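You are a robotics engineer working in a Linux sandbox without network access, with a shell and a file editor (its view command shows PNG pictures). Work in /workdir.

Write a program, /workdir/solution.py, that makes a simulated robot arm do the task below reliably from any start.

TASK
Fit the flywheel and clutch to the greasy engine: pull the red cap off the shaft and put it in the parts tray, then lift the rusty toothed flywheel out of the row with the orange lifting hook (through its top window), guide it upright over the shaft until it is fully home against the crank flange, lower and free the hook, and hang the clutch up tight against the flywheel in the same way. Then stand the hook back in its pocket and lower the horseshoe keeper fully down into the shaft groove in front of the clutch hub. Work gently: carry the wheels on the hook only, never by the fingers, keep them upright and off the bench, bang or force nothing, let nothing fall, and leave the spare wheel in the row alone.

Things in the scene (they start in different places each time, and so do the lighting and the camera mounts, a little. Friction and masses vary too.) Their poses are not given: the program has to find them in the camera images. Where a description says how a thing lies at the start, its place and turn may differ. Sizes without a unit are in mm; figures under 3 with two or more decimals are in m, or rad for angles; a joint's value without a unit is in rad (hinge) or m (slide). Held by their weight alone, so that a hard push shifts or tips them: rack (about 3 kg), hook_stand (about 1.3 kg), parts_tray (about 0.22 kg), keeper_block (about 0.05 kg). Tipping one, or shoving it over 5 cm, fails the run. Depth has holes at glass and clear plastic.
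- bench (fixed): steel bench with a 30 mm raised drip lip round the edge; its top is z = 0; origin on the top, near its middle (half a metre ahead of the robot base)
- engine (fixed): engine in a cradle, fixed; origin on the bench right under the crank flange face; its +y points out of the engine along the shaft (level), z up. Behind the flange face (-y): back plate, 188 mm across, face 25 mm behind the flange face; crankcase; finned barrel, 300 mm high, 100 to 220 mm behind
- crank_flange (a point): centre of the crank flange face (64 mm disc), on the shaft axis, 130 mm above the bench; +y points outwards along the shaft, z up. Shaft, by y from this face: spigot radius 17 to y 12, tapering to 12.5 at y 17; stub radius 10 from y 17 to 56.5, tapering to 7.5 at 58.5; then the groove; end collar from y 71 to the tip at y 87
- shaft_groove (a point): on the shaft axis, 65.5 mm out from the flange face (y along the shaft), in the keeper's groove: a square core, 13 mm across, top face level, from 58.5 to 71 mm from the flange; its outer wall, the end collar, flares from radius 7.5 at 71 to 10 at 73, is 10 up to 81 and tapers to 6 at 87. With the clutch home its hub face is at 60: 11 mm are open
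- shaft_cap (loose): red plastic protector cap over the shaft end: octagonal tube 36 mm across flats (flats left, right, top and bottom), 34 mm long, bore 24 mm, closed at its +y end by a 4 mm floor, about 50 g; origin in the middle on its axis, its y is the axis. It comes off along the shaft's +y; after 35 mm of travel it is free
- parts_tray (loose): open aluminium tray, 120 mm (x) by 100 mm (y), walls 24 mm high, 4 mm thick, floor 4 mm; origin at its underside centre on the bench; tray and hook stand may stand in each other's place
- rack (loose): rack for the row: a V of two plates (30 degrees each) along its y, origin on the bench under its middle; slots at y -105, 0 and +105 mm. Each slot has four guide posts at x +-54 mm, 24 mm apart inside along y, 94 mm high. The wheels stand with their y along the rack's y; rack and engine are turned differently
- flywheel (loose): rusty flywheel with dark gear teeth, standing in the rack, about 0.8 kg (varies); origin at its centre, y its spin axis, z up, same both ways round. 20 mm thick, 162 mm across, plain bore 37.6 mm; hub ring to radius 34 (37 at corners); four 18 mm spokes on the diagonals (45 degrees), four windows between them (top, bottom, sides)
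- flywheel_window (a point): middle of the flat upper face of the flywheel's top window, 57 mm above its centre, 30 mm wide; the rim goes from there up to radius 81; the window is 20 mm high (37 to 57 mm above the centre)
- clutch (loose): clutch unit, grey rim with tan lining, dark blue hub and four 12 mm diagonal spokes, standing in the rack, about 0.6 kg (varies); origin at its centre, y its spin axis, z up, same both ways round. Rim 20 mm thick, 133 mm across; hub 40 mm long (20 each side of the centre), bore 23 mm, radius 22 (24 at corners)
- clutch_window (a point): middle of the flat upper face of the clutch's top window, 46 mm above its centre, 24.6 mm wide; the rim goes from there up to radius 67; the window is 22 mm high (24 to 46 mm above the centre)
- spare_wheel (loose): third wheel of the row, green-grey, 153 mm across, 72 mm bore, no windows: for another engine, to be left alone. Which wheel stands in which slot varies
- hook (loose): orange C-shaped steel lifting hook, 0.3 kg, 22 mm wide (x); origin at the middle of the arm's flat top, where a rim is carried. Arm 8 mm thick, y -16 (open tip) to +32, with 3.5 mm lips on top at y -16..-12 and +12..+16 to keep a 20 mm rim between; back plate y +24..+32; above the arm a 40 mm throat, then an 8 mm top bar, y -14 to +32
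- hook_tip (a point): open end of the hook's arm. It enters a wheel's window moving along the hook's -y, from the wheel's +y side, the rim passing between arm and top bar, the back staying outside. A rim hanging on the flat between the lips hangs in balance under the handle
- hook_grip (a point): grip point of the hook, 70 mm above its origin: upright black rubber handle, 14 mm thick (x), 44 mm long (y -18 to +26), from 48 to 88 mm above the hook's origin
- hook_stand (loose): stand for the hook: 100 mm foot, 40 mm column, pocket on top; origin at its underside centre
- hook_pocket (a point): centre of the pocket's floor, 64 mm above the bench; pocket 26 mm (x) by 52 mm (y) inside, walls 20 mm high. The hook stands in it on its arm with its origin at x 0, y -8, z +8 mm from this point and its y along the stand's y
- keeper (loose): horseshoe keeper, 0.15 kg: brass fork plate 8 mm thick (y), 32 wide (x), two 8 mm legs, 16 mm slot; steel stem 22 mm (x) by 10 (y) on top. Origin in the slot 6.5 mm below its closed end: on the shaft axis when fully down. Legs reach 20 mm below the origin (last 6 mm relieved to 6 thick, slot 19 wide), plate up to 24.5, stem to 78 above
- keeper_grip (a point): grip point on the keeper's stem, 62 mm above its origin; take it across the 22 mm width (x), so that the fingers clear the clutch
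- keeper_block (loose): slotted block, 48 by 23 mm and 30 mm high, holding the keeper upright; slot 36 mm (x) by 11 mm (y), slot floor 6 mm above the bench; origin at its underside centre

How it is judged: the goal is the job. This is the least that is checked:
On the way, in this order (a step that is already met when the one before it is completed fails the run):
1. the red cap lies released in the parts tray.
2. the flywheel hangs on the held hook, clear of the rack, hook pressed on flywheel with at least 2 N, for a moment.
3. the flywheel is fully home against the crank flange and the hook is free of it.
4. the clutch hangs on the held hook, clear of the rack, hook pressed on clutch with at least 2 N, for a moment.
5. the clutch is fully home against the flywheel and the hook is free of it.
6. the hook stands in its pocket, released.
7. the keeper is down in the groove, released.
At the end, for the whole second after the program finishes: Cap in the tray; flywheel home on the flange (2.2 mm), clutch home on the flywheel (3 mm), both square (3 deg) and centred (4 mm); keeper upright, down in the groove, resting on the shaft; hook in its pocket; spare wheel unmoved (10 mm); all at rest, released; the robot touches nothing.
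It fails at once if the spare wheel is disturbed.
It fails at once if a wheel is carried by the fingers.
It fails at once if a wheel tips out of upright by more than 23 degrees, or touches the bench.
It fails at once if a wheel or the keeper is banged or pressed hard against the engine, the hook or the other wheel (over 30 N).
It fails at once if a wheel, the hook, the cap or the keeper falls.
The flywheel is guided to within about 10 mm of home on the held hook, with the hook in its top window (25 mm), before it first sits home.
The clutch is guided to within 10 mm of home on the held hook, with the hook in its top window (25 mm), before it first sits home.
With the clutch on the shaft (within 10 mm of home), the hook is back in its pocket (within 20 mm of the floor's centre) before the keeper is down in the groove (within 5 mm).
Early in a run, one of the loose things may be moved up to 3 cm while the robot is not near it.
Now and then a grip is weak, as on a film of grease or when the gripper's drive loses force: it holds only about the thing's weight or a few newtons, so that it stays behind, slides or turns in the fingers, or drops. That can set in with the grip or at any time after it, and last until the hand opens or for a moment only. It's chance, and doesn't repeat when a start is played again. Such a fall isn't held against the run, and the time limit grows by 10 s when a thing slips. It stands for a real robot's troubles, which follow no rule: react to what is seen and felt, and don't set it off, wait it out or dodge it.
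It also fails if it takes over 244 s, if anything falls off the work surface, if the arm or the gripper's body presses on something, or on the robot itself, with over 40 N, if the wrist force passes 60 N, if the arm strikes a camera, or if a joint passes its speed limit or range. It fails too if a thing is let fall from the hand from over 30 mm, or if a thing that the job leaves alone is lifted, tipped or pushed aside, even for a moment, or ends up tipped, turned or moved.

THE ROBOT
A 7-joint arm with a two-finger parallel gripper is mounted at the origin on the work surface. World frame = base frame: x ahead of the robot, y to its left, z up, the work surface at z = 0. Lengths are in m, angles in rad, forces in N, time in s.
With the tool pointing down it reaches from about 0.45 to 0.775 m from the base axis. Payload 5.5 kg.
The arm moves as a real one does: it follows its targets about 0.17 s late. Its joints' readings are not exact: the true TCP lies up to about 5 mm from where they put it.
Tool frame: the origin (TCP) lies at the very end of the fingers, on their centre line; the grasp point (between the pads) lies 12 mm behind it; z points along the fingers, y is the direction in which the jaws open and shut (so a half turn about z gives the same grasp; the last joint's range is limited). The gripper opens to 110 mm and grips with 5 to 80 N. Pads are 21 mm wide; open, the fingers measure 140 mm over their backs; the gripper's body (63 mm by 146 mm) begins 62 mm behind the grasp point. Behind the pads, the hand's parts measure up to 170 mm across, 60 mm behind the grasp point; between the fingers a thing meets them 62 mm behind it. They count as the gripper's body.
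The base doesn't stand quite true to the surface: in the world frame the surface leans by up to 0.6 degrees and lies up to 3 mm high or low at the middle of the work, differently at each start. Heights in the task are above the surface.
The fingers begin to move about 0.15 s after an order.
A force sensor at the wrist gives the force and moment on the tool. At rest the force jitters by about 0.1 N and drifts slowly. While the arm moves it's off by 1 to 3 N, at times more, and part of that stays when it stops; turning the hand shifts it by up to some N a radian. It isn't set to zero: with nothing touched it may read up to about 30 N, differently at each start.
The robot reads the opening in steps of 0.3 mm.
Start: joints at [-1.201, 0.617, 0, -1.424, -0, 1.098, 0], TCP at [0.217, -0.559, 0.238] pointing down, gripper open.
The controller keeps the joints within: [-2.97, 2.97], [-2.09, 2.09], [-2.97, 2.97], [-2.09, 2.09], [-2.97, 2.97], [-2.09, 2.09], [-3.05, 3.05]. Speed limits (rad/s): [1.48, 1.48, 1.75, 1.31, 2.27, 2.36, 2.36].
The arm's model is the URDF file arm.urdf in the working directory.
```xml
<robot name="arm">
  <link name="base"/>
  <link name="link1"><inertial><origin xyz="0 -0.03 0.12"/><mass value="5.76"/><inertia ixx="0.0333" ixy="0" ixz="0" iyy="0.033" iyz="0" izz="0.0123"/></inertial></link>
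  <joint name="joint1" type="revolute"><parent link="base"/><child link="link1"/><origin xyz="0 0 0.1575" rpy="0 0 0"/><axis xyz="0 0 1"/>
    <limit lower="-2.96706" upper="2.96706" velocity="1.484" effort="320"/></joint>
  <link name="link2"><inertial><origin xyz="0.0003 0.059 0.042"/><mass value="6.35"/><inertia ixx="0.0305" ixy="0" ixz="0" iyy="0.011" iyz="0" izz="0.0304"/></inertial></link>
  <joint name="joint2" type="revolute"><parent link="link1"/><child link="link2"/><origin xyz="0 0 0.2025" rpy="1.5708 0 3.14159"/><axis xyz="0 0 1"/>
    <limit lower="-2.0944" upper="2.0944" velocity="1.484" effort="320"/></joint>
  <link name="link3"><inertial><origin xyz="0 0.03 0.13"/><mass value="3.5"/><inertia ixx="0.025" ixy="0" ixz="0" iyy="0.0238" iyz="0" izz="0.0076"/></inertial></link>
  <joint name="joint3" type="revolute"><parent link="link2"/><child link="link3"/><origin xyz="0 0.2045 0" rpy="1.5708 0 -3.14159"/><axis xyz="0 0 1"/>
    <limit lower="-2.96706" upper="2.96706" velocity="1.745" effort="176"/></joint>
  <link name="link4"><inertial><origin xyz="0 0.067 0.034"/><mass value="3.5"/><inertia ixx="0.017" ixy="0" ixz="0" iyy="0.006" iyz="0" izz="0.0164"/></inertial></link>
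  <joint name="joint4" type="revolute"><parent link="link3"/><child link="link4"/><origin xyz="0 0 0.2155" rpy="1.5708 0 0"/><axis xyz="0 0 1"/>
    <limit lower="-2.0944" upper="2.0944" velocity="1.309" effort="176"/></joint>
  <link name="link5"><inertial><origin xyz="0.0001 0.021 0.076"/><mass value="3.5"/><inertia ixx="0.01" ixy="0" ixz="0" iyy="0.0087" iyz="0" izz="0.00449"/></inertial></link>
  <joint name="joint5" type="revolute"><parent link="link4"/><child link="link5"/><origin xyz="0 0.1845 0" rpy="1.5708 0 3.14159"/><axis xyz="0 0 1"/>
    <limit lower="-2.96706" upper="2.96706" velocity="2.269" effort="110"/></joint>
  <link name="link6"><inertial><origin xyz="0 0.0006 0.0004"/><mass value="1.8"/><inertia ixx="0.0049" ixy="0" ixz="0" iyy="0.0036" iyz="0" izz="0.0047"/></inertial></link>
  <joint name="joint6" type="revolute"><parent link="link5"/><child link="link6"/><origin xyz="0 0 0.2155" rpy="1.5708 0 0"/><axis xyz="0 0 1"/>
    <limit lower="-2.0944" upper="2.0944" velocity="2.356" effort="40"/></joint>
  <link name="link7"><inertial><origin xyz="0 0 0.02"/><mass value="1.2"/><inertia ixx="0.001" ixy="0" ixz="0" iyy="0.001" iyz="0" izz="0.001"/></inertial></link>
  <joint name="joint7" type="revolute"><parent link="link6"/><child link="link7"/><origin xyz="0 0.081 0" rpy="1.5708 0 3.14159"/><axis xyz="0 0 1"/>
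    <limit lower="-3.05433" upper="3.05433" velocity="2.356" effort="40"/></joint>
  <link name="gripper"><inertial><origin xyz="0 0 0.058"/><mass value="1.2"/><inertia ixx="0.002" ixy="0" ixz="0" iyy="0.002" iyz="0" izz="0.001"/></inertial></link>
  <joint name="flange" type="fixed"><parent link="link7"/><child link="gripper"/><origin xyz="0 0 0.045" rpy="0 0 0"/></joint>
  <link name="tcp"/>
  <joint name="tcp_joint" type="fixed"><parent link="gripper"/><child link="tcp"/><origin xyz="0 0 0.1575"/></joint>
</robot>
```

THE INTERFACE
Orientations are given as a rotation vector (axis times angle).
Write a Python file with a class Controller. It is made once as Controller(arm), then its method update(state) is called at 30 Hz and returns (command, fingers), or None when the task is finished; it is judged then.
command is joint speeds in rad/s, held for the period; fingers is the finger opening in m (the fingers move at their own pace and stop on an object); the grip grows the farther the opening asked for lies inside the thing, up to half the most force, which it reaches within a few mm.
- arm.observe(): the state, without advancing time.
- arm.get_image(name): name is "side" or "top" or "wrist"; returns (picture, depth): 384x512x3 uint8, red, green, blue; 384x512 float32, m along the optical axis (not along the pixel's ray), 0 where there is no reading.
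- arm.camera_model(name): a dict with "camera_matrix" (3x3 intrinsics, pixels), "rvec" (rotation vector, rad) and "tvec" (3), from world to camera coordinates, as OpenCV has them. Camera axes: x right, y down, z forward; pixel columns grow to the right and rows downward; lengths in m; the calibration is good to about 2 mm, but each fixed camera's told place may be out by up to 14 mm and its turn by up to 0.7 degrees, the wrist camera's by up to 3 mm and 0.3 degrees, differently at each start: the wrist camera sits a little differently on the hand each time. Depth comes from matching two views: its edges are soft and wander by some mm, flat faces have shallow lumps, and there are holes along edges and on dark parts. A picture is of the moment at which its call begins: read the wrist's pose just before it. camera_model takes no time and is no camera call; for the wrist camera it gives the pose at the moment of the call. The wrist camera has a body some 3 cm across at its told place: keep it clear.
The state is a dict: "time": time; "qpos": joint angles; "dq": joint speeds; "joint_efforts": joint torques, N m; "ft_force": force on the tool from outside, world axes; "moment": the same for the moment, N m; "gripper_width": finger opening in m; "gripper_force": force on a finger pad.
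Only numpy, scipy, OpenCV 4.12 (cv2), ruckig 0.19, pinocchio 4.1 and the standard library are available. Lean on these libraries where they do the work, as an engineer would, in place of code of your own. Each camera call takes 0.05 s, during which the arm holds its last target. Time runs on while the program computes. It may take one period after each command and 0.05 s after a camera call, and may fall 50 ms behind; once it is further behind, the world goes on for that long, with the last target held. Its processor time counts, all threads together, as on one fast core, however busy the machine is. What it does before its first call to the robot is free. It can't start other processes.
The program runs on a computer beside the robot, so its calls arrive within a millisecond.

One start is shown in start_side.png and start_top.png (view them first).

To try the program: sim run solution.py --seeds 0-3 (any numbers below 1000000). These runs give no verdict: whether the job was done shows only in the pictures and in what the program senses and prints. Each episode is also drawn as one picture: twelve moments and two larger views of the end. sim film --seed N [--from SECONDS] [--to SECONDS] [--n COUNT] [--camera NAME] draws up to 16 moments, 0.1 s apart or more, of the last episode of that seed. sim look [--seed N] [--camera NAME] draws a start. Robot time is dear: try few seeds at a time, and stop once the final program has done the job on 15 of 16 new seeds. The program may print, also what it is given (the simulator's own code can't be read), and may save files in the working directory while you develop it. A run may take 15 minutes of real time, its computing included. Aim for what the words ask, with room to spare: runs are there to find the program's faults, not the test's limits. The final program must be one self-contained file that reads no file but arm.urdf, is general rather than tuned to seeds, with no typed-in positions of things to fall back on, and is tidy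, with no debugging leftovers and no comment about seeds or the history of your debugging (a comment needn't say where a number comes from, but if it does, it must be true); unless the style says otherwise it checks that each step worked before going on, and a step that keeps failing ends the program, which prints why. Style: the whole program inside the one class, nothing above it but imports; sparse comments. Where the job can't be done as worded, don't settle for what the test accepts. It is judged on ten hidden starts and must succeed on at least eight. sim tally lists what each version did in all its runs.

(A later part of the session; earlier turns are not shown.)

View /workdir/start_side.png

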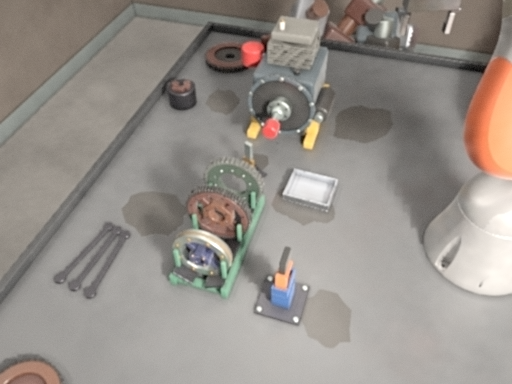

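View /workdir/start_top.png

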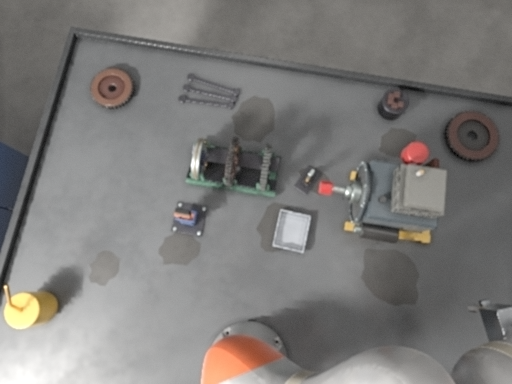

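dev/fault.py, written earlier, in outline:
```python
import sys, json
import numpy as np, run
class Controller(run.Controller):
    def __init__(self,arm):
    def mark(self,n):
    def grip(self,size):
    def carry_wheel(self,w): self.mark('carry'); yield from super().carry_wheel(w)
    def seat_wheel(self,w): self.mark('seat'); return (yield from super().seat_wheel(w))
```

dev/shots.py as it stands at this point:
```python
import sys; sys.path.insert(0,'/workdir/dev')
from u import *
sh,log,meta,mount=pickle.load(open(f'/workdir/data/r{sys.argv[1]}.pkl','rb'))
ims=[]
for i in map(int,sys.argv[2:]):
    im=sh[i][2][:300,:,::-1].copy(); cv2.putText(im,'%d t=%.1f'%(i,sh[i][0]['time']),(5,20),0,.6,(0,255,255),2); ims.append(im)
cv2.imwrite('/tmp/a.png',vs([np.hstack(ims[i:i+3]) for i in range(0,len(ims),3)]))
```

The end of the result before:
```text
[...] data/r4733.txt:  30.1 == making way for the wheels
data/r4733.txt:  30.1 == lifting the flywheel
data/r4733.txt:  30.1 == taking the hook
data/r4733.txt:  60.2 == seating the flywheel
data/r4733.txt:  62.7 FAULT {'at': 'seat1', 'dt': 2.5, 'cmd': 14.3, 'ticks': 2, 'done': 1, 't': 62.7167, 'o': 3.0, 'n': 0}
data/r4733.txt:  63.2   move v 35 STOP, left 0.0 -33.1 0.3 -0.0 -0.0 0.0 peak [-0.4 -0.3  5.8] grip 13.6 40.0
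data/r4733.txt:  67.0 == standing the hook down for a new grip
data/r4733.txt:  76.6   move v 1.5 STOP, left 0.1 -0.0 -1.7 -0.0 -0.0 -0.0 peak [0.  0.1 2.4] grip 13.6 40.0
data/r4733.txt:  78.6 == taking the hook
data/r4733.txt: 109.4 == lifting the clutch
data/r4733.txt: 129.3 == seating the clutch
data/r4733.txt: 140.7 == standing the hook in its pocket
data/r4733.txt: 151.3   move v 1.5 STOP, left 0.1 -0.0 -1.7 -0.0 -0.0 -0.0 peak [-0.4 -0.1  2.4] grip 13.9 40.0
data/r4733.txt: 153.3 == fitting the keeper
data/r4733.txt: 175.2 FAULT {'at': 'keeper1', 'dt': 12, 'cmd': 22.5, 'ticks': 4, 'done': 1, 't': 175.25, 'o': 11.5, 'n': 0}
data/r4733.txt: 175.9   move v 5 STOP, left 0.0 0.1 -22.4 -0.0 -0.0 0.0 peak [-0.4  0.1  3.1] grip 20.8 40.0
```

```bash
cd /workdir; sed -n '/FAULT.*keeper/,$p' data/r4733.txt | cut -c1-170; sed -n '/FAULT.*cap/,/making/p' data/r315.txt | cut -c1-170; sed -n '/FAULT.*seat1/,/lifting the clutch/p' data/r4733.txt | grep -v measure_hook | cut -c1-170
```

View /workdir/pics/film_48_7.png

```text
 175.2 FAULT {'at': 'keeper1', 'dt': 12, 'cmd': 22.5, 'ticks': 4, 'done': 1, 't': 175.25, 'o': 11.5, 'n': 0}
 175.9   move v 5 STOP, left 0.0 0.1 -22.4 -0.0 -0.0 0.0 peak [-0.4  0.1  3.1] grip 20.8 40.0
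 175.9   fit#60 fit keeper_shape n 1045 | d 0.0 0.4 -0.4 0.5 0.0 0.0 | hand 0.0 0.6 -52.3 0.8 0.0 0.0 | h 153.4
 175.9   fit#60 fit keeper_shape n 1062 | d 0.0 0.3 -2.8 0.4 0.0 0.0 | hand 0.0 0.7 -66.7 0.8 0.0 0.0 | h 139.0
 175.9   fit#60 fit keeper_shape n 1122 | d 0.0 14.1 -5.6 12.3 0.0 0.0 | hand -0.0 0.5 -59.0 0.6 0.0 0.0 | h 146.7
 175.9   fit#60 fit keeper_shape n 1645 | d 0.0 17.5 -10.4 12.0 0.0 0.0 | hand -0.0 0.4 -76.2 0.4 0.0 0.0 | h 129.5
 175.9   fit#60 fit keeper_shape n 796 | d 0.0 -11.7 -1.4 -10.2 0.0 0.0 | hand 0.0 1.6 -54.5 2.2 0.0 0.0 | h 151.2
 175.9   fit#60 fit keeper_shape n 811 | d 0.0 -11.9 9.8 -10.3 0.0 0.0 | hand 0.0 1.6 -55.3 2.1 0.0 0.0 | h 150.4
 177.9   fit#61 fit keeper_shape n 872 | d 1.1 0.0 0.4 0.2 0.0 0.0 | hand 1.1 0.5 -125.8 0.5 -0.0 0.0 | h 129.6
  17.3 FAULT {'at': 'cap1', 'dt': 2.6, 'cmd': 40, 'ticks': 12, 'done': 1, 't': 17.2917, 'o': 26.0, 'n': 0}
  17.6    fault force 0.0
  19.4   fit#9 fit cap_shape n 342 | d -3.5 -1.6 -1.2 0.0 0.0 4.4 | hand 39.0 101.3 -252.4 -0.1 0.1 94.1 | h 22.0
  19.4   fit#9 fit cap_shape n 610 | d 0.2 1.7 -1.4 0.0 0.0 3.4 | hand 37.2 103.2 -252.6 0.1 0.1 -176.9 | h 21.8
  25.1   fit#12 fit cap_shape n 422 | d -3.8 -1.0 -0.9 0.0 0.0 1.4 | hand -14.9 -282.8 -357.0 -0.3 -0.1 82.0 | h 22.8
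  25.1   fit#12 fit cap_shape n 770 | d -0.1 2.9 -1.0 0.0 0.0 -0.6 | hand -15.6 -281.8 -357.1 -0.1 0.3 170.1 | h 22.6
  27.9   fit#13 fit cap_shape n 210 | d 1.0 -2.3 -1.0 0.0 0.0 2.3 | hand 1.9 25.0 -306.9 -0.4 -0.1 83.3 | h 22.2
  27.9   fit#13 fit cap_shape n 376 | d -0.3 0.8 -1.4 0.0 0.0 0.6 | hand -0.3 23.6 -307.3 -0.1 0.4 171.6 | h 21.8
  27.9 == making way for the wheels
  62.7 FAULT {'at': 'seat1', 'dt': 2.5, 'cmd': 14.3, 'ticks': 2, 'done': 1, 't': 62.7167, 'o': 3.0, 'n': 0}
  63.2   move v 35 STOP, left 0.0 -33.1 0.3 -0.0 -0.0 0.0 peak [-0.4 -0.3  5.8] grip 13.6 40.0
  63.2   fit#23 fit hook_shape n 1296 | d 0.0 -0.2 -0.2 -0.0 0.0 0.0 | hand -0.0 -4.1 -54.2 -0.0 0.0 -0.0 | h 186.0
  63.2   fit#23 fit hook_shape n 1230 | d 0.0 -0.2 8.3 0.1 0.0 -0.0 | hand 0.0 -4.2 -45.7 0.1 0.0 -0.0 | h 194.6
  63.2   fit#23 fit hook_shape n 3210 | d 0.0 -0.2 -2.2 -0.2 0.0 -0.0 | hand 0.0 -4.2 -68.2 -0.2 0.0 -0.0 | h 172.1
  63.2   fit#23 fit hook_shape n 3218 | d 0.0 -0.1 9.8 -0.1 0.0 -0.0 | hand 0.0 -4.1 -68.2 -0.1 0.0 -0.0 | h 172.1
  63.2   fit#23 fit hook_shape n 822 | d 0.0 4.8 12.3 6.9 0.0 -0.0 | hand 0.0 -13.2 -40.1 -8.1 0.0 0.0 | h 200.1
  63.2   fit#23 fit hook_shape n 3080 | d -0.0 20.5 -0.5 14.7 0.0 0.0 | hand 0.0 -4.4 -68.1 -0.3 0.0 0.0 | h 172.1
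  63.2   fit#23 fit hook_shape n 2846 | d 0.0 20.5 11.5 14.6 0.0 -0.0 | hand 0.0 -4.4 -68.1 -0.4 0.0 -0.0 | h 172.1
  63.2   fit#23 fit hook_shape n 814 | d 0.0 -8.7 7.6 -8.0 0.0 0.0 | hand 0.0 2.8 -47.7 7.0 0.0 0.0 | h 192.5
  63.2   fit#23 fit hook_shape n 3212 | d 0.0 -20.8 1.6 -15.2 0.0 0.0 | hand 0.0 -4.1 -68.2 -0.2 0.0 -0.0 | h 172.1
  63.2   fit#23 fit hook_shape n 3228 | d 0.0 -20.8 13.6 -15.2 0.0 0.0 | hand 0.0 -4.2 -68.2 -0.2 0.0 -0.0 | h 172.1
  63.2   fit#23 fit wheel_shape n 2486 | d 0.7 0.2 -1.2 0.0 0.0 -0.5 | hand 0.2 -0.4 -121.0 0.0 0.0 -0.8 | h 119.2
  63.2   fit#24 fit hook_shape n 3208 | d 0.0 -0.2 0.0 -0.1 0.0 0.0 | hand 0.0 -4.4 -68.1 -0.3 0.0 -0.0 | h 172.1
  64.1   move v 10 ok peak [0.3 0.5 1.7] grip 13.6 40.0
  66.0   move v 30 ok peak [-0.  -0.8  0.1] grip 13.6 40.0
  67.0   fit#25 fit hook_shape n 3276 | d 0.0 0.4 0.0 0.3 0.0 0.0 | hand 0.0 -4.0 -68.1 -0.0 0.0 -0.0 | h 210.8
  67.0   fit#25 fit wheel_shape n 1334 | d -0.2 -7.3 0.4 -7.3 0.0 0.1 | hand 9.8 -52.2 -159.1 -7.6 -0.0 -0.4 | h 119.6
  67.0 == standing the hook down for a new grip
  69.4   fit#26 fit hook_shape n 3270 | d 0.0 0.0 0.1 -0.1 0.0 0.0 | hand 0.0 -3.9 -68.1 -0.1 0.0 -0.0 | h 147.4
  69.4   fit#26 fit stand_shape n 4578 | d 0.4 0.8 -0.1 0.0 0.0 -1.1 | hand -24.5 46.7 -143.4 -0.0 -0.0 -1.1 | h 72.1
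  70.5   fit#27 fit hook_shape n 3310 | d 0.0 -0.3 -0.0 -0.1 0.0 0.0 | hand 0.0 -4.2 -68.1 -0.2 0.0 -0.0 | h 122.0
  71.4   move v 100 ok peak [-0.3 -0.   1.5] grip 13.6 40.0
  73.4   move v 4 ok peak [-0.5 -0.4  0.1] grip 13.6 40.0
  74.7   move v 15 ok peak [ 0.5 -0.6 -0.1] grip 13.6 40.0
  76.6   move v 1.5 STOP, left 0.1 -0.0 -1.7 -0.0 -0.0 -0.0 peak [0.  0.1 2.4] grip 13.6 40.0
  78.6   fit#28 fit hook_shape n 1362 | d 0.8 -0.5 -0.2 0.0 0.0 1.3 | hand 0.8 -4.7 -142.8 -0.2 0.0 1.3 | h 71.9
  78.6 == taking the hook
  80.2   fit#29 fit shape n 4858 | d 1.0 -1.9 0.0 -0.0 0.0 -0.4 | hand 26.2 0.1 -140.0 -0.1 -0.5 -0.2 | h 72.0
  80.2   fit#29 fit shape n 4476 | d -1.2 -6.4 0.0 0.0 0.0 -0.7 | hand 26.3 16.3 -140.0 0.1 0.5 179.6 | h 72.0
  81.5   fit#30 fit stand_shape n 6132 | d -0.7 0.2 -0.0 -0.0 0.0 -0.0 | hand -70.5 -4.8 -135.0 -0.0 -0.0 -0.0 | h 72.3
  81.5   fit#30 fit hook_shape n 3478 | d -0.1 0.1 -0.5 0.0 0.0 0.1 | hand -69.9 -4.9 -135.5 -0.0 -0.0 0.1 | h 71.9
  83.9   move v 120 ok peak [ 0.4 -0.2  1.6] grip 36.0 0.0
  85.7   move v 25 ok peak [ 0.1  0.  -1.8] grip 13.9 40.0
  85.7   fit#31 fit hook_shape n 4078 | d 0.0 -0.1 0.1 -0.1 0.0 -0.0 | hand 0.0 -4.1 -53.9 -0.1 0.0 -0.0 | h 79.4
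  86.5   move v 60 ok peak [ 0.1  0.3 -1.4] grip 13.9 40.0
  91.3   move v 100 ok peak [-0.3  0.2 -1.5] grip 13.9 40.0
  91.3   fit#32 fit hook_shape n 3858 | d 0.0 -0.1 -0.0 -0.0 0.0 -0.0 | hand -0.0 -4.2 -53.9 -0.2 0.0 0.0 | h 168.3
  92.0   move v 40 ok peak [0.2 0.7 0.2] grip 13.9 40.0
  93.5   move v 6 ok peak [-0.4  0.2  0.4] grip 13.9 40.0
  94.7   move v 25 ok peak [-0.2 -0.5 -0.5] grip 13.9 40.0
  95.6   move v 20 ok peak [-0.1  0.2 -0.4] grip 13.9 40.0
  98.8   move v 4 ok peak [ 0.2  0.9 -7.5] grip 13.9 40.0 contact at -10.3 above goal
  99.0   fit#33 fit hook_shape n 3910 | d 0.0 -0.1 -0.0 -0.0 0.0 0.0 | hand -0.0 -4.2 -53.9 -0.2 0.0 0.0 | h 185.3
  99.2   fit#34 fit hook_shape n 3866 | d 0.0 0.1 -0.0 0.1 0.0 0.0 | hand 0.0 -4.1 -53.9 -0.1 0.0 -0.0 | h 185.3
  99.2   fit#34 fit wheel_shape n 4284 | d 0.1 -0.1 0.0 0.0 0.0 -0.5 | hand 0.1 -4.2 -110.9 -0.1 -0.0 -0.5 | h 128.3
  99.8   move v 5 ok peak [-0.3  0.  -0.1] grip 13.9 40.0
 101.2   move v 35 ok peak [-0.1  1.   0.4] grip 13.9 40.0
 103.0   move v 12 ok peak [ 0.3  0.5 -0.2] grip 13.9 40.0
 104.1   move v 4 ok peak [-0.   1.9  0.2] grip 13.9 40.0
 104.1   fit#35 fit hook_shape n 3924 | d 0.0 0.1 0.1 0.1 0.0 0.0 | hand 0.0 -3.9 -53.9 -0.0 0.0 -0.0 | h 186.3
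 105.5   move v 3 ok peak [-0.1 -1.8  6.7] grip 13.9 40.0 contact at 1.4 above goal
 105.5   fit#36 fit hook_shape n 3872 | d 0.0 -0.1 -0.0 -0.0 0.0 0.0 | hand 0.0 -4.1 -53.9 -0.0 0.0 0.0 | h 183.3
 106.4   move v 12 ok peak [ 0.3 -0.3  0.5] grip 13.9 40.0
 106.4   fit#37 fit hook_shape n 3874 | d 0.0 0.1 0.0 0.0 0.0 -0.0 | hand 0.0 -4.0 -53.9 -0.0 0.0 0.0 | h 176.6
 106.7   move v 10 ok peak [-0.2 -0.1  0.1] grip 13.9 40.0
 108.4   move v 30 ok peak [-0.1 -0.6 -0.3] grip 13.9 40.0
 109.4   fit#38 fit hook_shape n 3850 | d 0.0 -0.1 -0.0 -0.1 0.0 -0.0 | hand 0.0 -4.1 -53.9 -0.1 0.0 0.0 | h 219.1
 109.4   fit#38 fit wheel_shape n 2280 | d -0.2 -0.2 -0.2 0.1 -0.0 0.3 | hand 9.7 -42.9 -145.8 0.0 -0.0 0.3 | h 127.2
 109.4 == lifting the clutch
```

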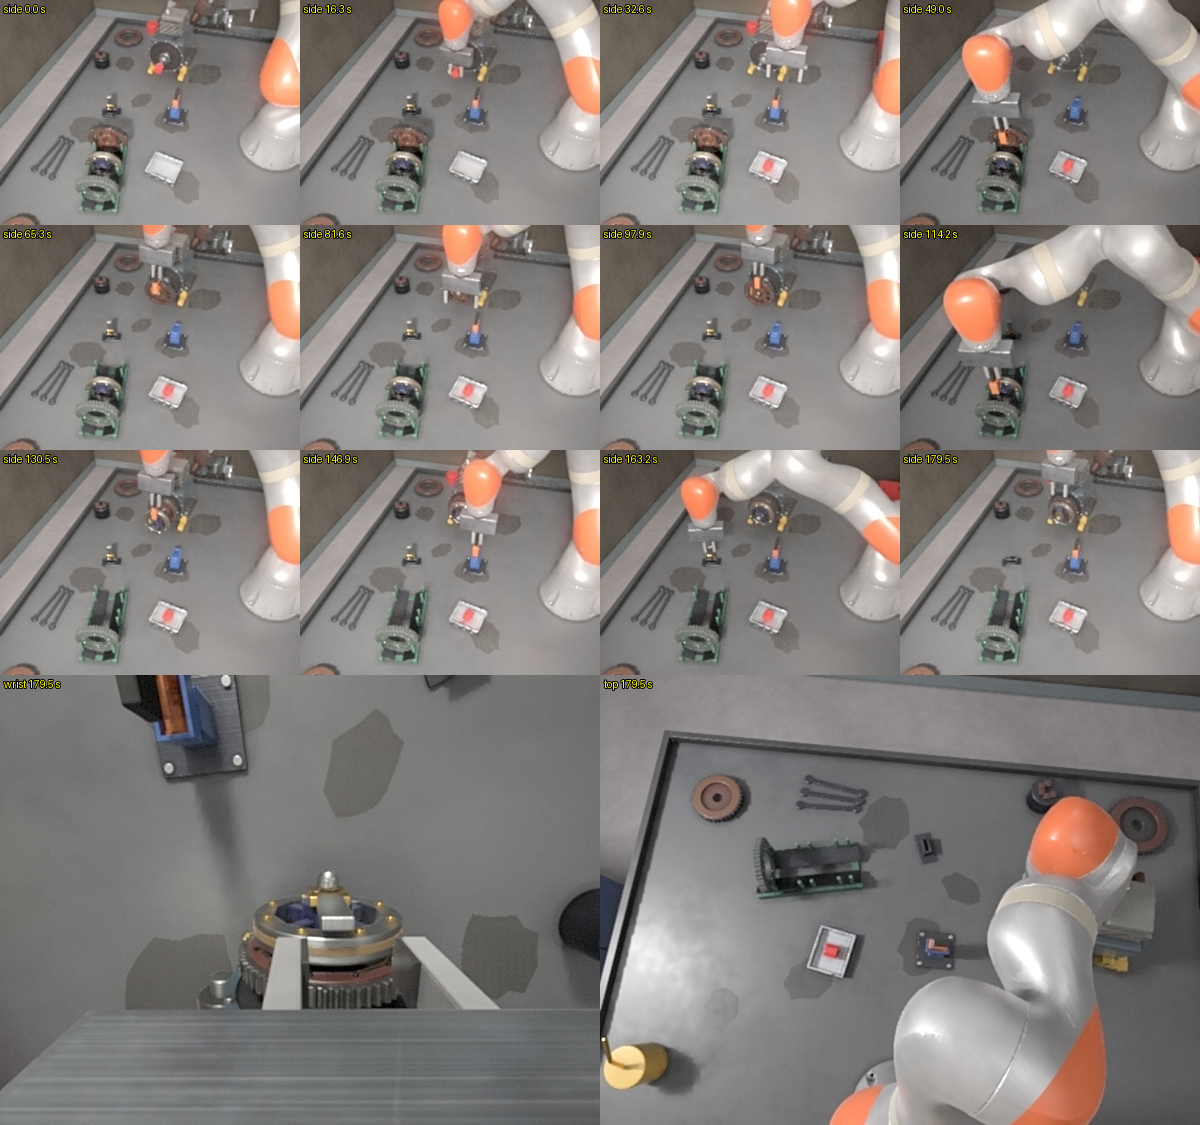

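```bash
cd /workdir; cat > dev/faultcap.py <<'E'
import sys
sys.path.insert(0,'/workdir'); sys.path.insert(0,'/workdir/dev')
import fault
class Controller(fault.Controller):
    def make_way(self):
        raise RuntimeError('test ends'); yield
E
cat > dev/faults.json <<'E'
{"5639":[{"at":"cap1","dt":2.4,"cmd":40,"ticks":12}],"13243":[{"at":"cap1","dt":3.9,"cmd":40,"ticks":12}],"6806":[{"at":"cap1","dt":1.5,"cmd":40,"ticks":12}]}
E
sim run dev/faultcap.py --seeds 10-12 | grep -v printed;  for t in 5639 13243 6806; do sed -n '/FAULT.*cap/,/making/p' data/r$t.txt | cut -c1-170; done
```

```text
seed 10: ran (48.94 s, 0.26 s of it while the program computed)
  peaks (forces smoothed over 0.04 s; joint_speed as a share of its limit): {'wrist_N': 14.11, 'joint_speed': 0.63}
    19 s, putting the cap in the tray: it fell from the fingers
    Stopped: test ends.
    tag 5639
seed 11: ran (55.25 s, 0.27 s of it while the program computed)
  peaks (forces smoothed over 0.04 s; joint_speed as a share of its limit): {'wrist_N': 2.36, 'joint_speed': 0.66}
    21 s, putting the cap in the tray: it fell from the fingers
    Stopped: test ends.
    tag 13243
seed 12: ran (38.33 s, 0.28 s of it while the program computed)
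  peaks (forces smoothed over 0.04 s; joint_speed as a share of its limit): {'wrist_N': 2.04, 'joint_speed': 0.63}
    18 s, putting the cap in the tray: it slipped in the fingers
    25 s, putting the cap in the tray: it is not to be seen
    31 s, putting the cap in the tray: it is not to be seen
    37 s, putting the cap in the tray: it is not to be seen
    Stopped: putting the cap in the tray keeps failing: it is not to be seen.
    tag 6806
seed 10 drawn, picture: /workdir/pics/film_51_10.png
seed 11 drawn, picture: /workdir/pics/film_51_11.png
seed 12 drawn, picture: /workdir/pics/film_51_12.png
3 run
  17.3 FAULT {'at': 'cap1', 'dt': 2.4, 'cmd': 40, 'ticks': 12, 'done': 1, 't': 17.325, 'o': 26.0, 'n': 0}
  17.6    fault force 0.0
  20.0   fit#9 fit cap_shape n 182 | d -0.8 0.2 -0.3 0.0 0.0 12.8 | hand 76.8 -93.0 -258.1 -0.1 -0.1 -16.8 | h 16.1
  20.0   fit#9 fit cap_shape n 152 | d 0.3 -0.7 3.8 0.0 0.0 28.1 | hand 78.1 -93.6 -254.0 -0.0 0.1 88.5 | h 20.2
  26.0   fit#12 fit cap_shape n 203 | d -0.3 0.1 0.7 0.0 0.0 -5.1 | hand 13.6 -357.0 -363.3 0.3 0.2 -17.3 | h 17.2
  26.0   fit#12 fit cap_shape n 158 | d -0.1 -0.9 4.1 0.0 0.0 3.5 | hand 14.7 -357.6 -360.0 0.2 -0.4 81.3 | h 20.6
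  28.9   fit#13 fit cap_shape n 79 | d 2.4 -2.6 1.9 0.0 0.0 0.1 | hand 1.9 22.9 -310.9 0.3 -0.0 16.0 | h 18.1
  28.9   fit#13 fit cap_shape n 84 | d -0.3 -5.3 3.0 0.0 0.0 -8.5 | hand 4.0 25.9 -309.8 0.0 -0.3 97.4 | h 19.2
  34.5   move v 15 ok peak [ 0.  -0.1  0.9] grip 50.1 0.0
  42.8   fit#17 fit cap_shape n 1438 | d -0.0 -1.2 0.7 5.6 0.0 -0.0 | hand -0.0 -1.2 11.7 5.6 0.0 -0.0 | h 67.2
  42.8   fit#17 fit cap_shape n 1418 | d -0.0 13.8 0.7 5.6 0.0 -0.0 | hand -0.0 -1.2 11.7 5.6 0.0 -0.0 | h 67.2
  44.0   move v 60 ok peak [ 0.6 -0.2 -0.5] grip 36.8 40.0
  45.2   move v 5 STOP, left 0.0 -0.0 -0.6 -0.0 -0.0 -0.0 peak [-0.3  0.5  2.8] grip 36.8 40.0
  47.6   fit#18 fit cap_shape n 164 | d -1.4 -2.3 3.7 0.0 0.0 -19.5 | hand -2.6 -1.9 -180.0 0.0 0.1 -52.3 | h 24.6
  47.6   fit#18 fit cap_shape n 160 | d 1.3 -2.0 3.7 0.0 0.0 11.9 | hand 2.3 -0.7 -180.0 0.0 -0.1 69.1 | h 24.6
  47.6 == making way for the wheels
  19.0 FAULT {'at': 'cap1', 'dt': 3.9, 'cmd': 40, 'ticks': 12, 'done': 1, 't': 19.0333, 'o': 26.0, 'n': 0}
  19.3    fault force 0.0
  28.2   fit#12 fit cap_shape n 488 | d -1.7 -0.7 -1.1 0.0 0.0 -38.8 | hand 1.3 -272.5 -361.6 -0.5 -0.7 32.1 | h 17.1
  28.2   fit#12 fit cap_shape n 510 | d -0.7 1.6 -1.1 0.0 0.0 23.4 | hand 1.3 -272.4 -361.6 0.2 0.9 -175.7 | h 17.0
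  30.9   fit#13 fit cap_shape n 241 | d 0.2 -2.0 -1.3 0.0 0.0 17.6 | hand -1.8 23.6 -312.3 0.5 -0.8 -38.5 | h 16.3
  30.9   fit#13 fit cap_shape n 239 | d 1.0 -1.8 -1.1 0.0 0.0 7.2 | hand 1.6 24.1 -312.1 -0.7 -0.6 41.1 | h 16.5
  36.8   move v 15 ok peak [0.2 0.7 0. ] grip 50.1 0.0
  46.4   fit#17 fit cap_shape n 3024 | d 0.0 0.2 -5.7 0.0 0.0 -0.0 | hand 0.0 0.2 5.3 0.0 0.0 -0.0 | h 63.5
  46.4   fit#17 fit cap_shape n 3020 | d 0.0 15.2 -5.7 -0.0 0.0 0.0 | hand 0.0 0.2 5.3 -0.0 0.0 0.0 | h 63.5
  47.5   move v 60 ok peak [ 0.5  0.5 -0.7] grip 36.8 40.0
  48.7   move v 5 ok peak [ 0.5  0.2 -0.2] grip 36.8 40.0
  51.6   move v 1.5 ok peak [-0.2 -0.1 -0.4] grip 36.8 40.0
  53.9   fit#18 fit cap_shape n 458 | d 0.6 -1.3 -1.2 0.0 0.0 -1.7 | hand 3.0 0.7 -185.4 0.1 0.0 32.7 | h 20.2
  53.9   fit#18 fit cap_shape n 418 | d -0.0 -1.9 -1.2 0.0 0.0 -3.2 | hand 3.5 2.5 -185.4 0.0 -0.1 121.3 | h 20.2
  53.9 == making way for the wheels
  16.3 FAULT {'at': 'cap1', 'dt': 1.5, 'cmd': 40, 'ticks': 12, 'done': 1, 't': 16.2667, 'o': 26.0, 'n': 0}
  16.5   move v 30 ok peak [-0.2  0.  -1.2] grip 38.5 0.0
```

```bash
cd /workdir; python3 dev/shots.py 5639 13 17 18; cp /tmp/a.png /tmp/1.png; python3 dev/shots.py 13243 13 17 18; cp /tmp/a.png /tmp/2.png; python3 dev/shots.py 6806 8 9 10; python3 -c "
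import cv2,numpy as np
cv2.imwrite('/tmp/a.png',np.vstack([cv2.imread(f'/tmp/{n}.png') for n in '12a']))"
```

View /tmp/a.png

View /workdir/pics/film_51_12.png

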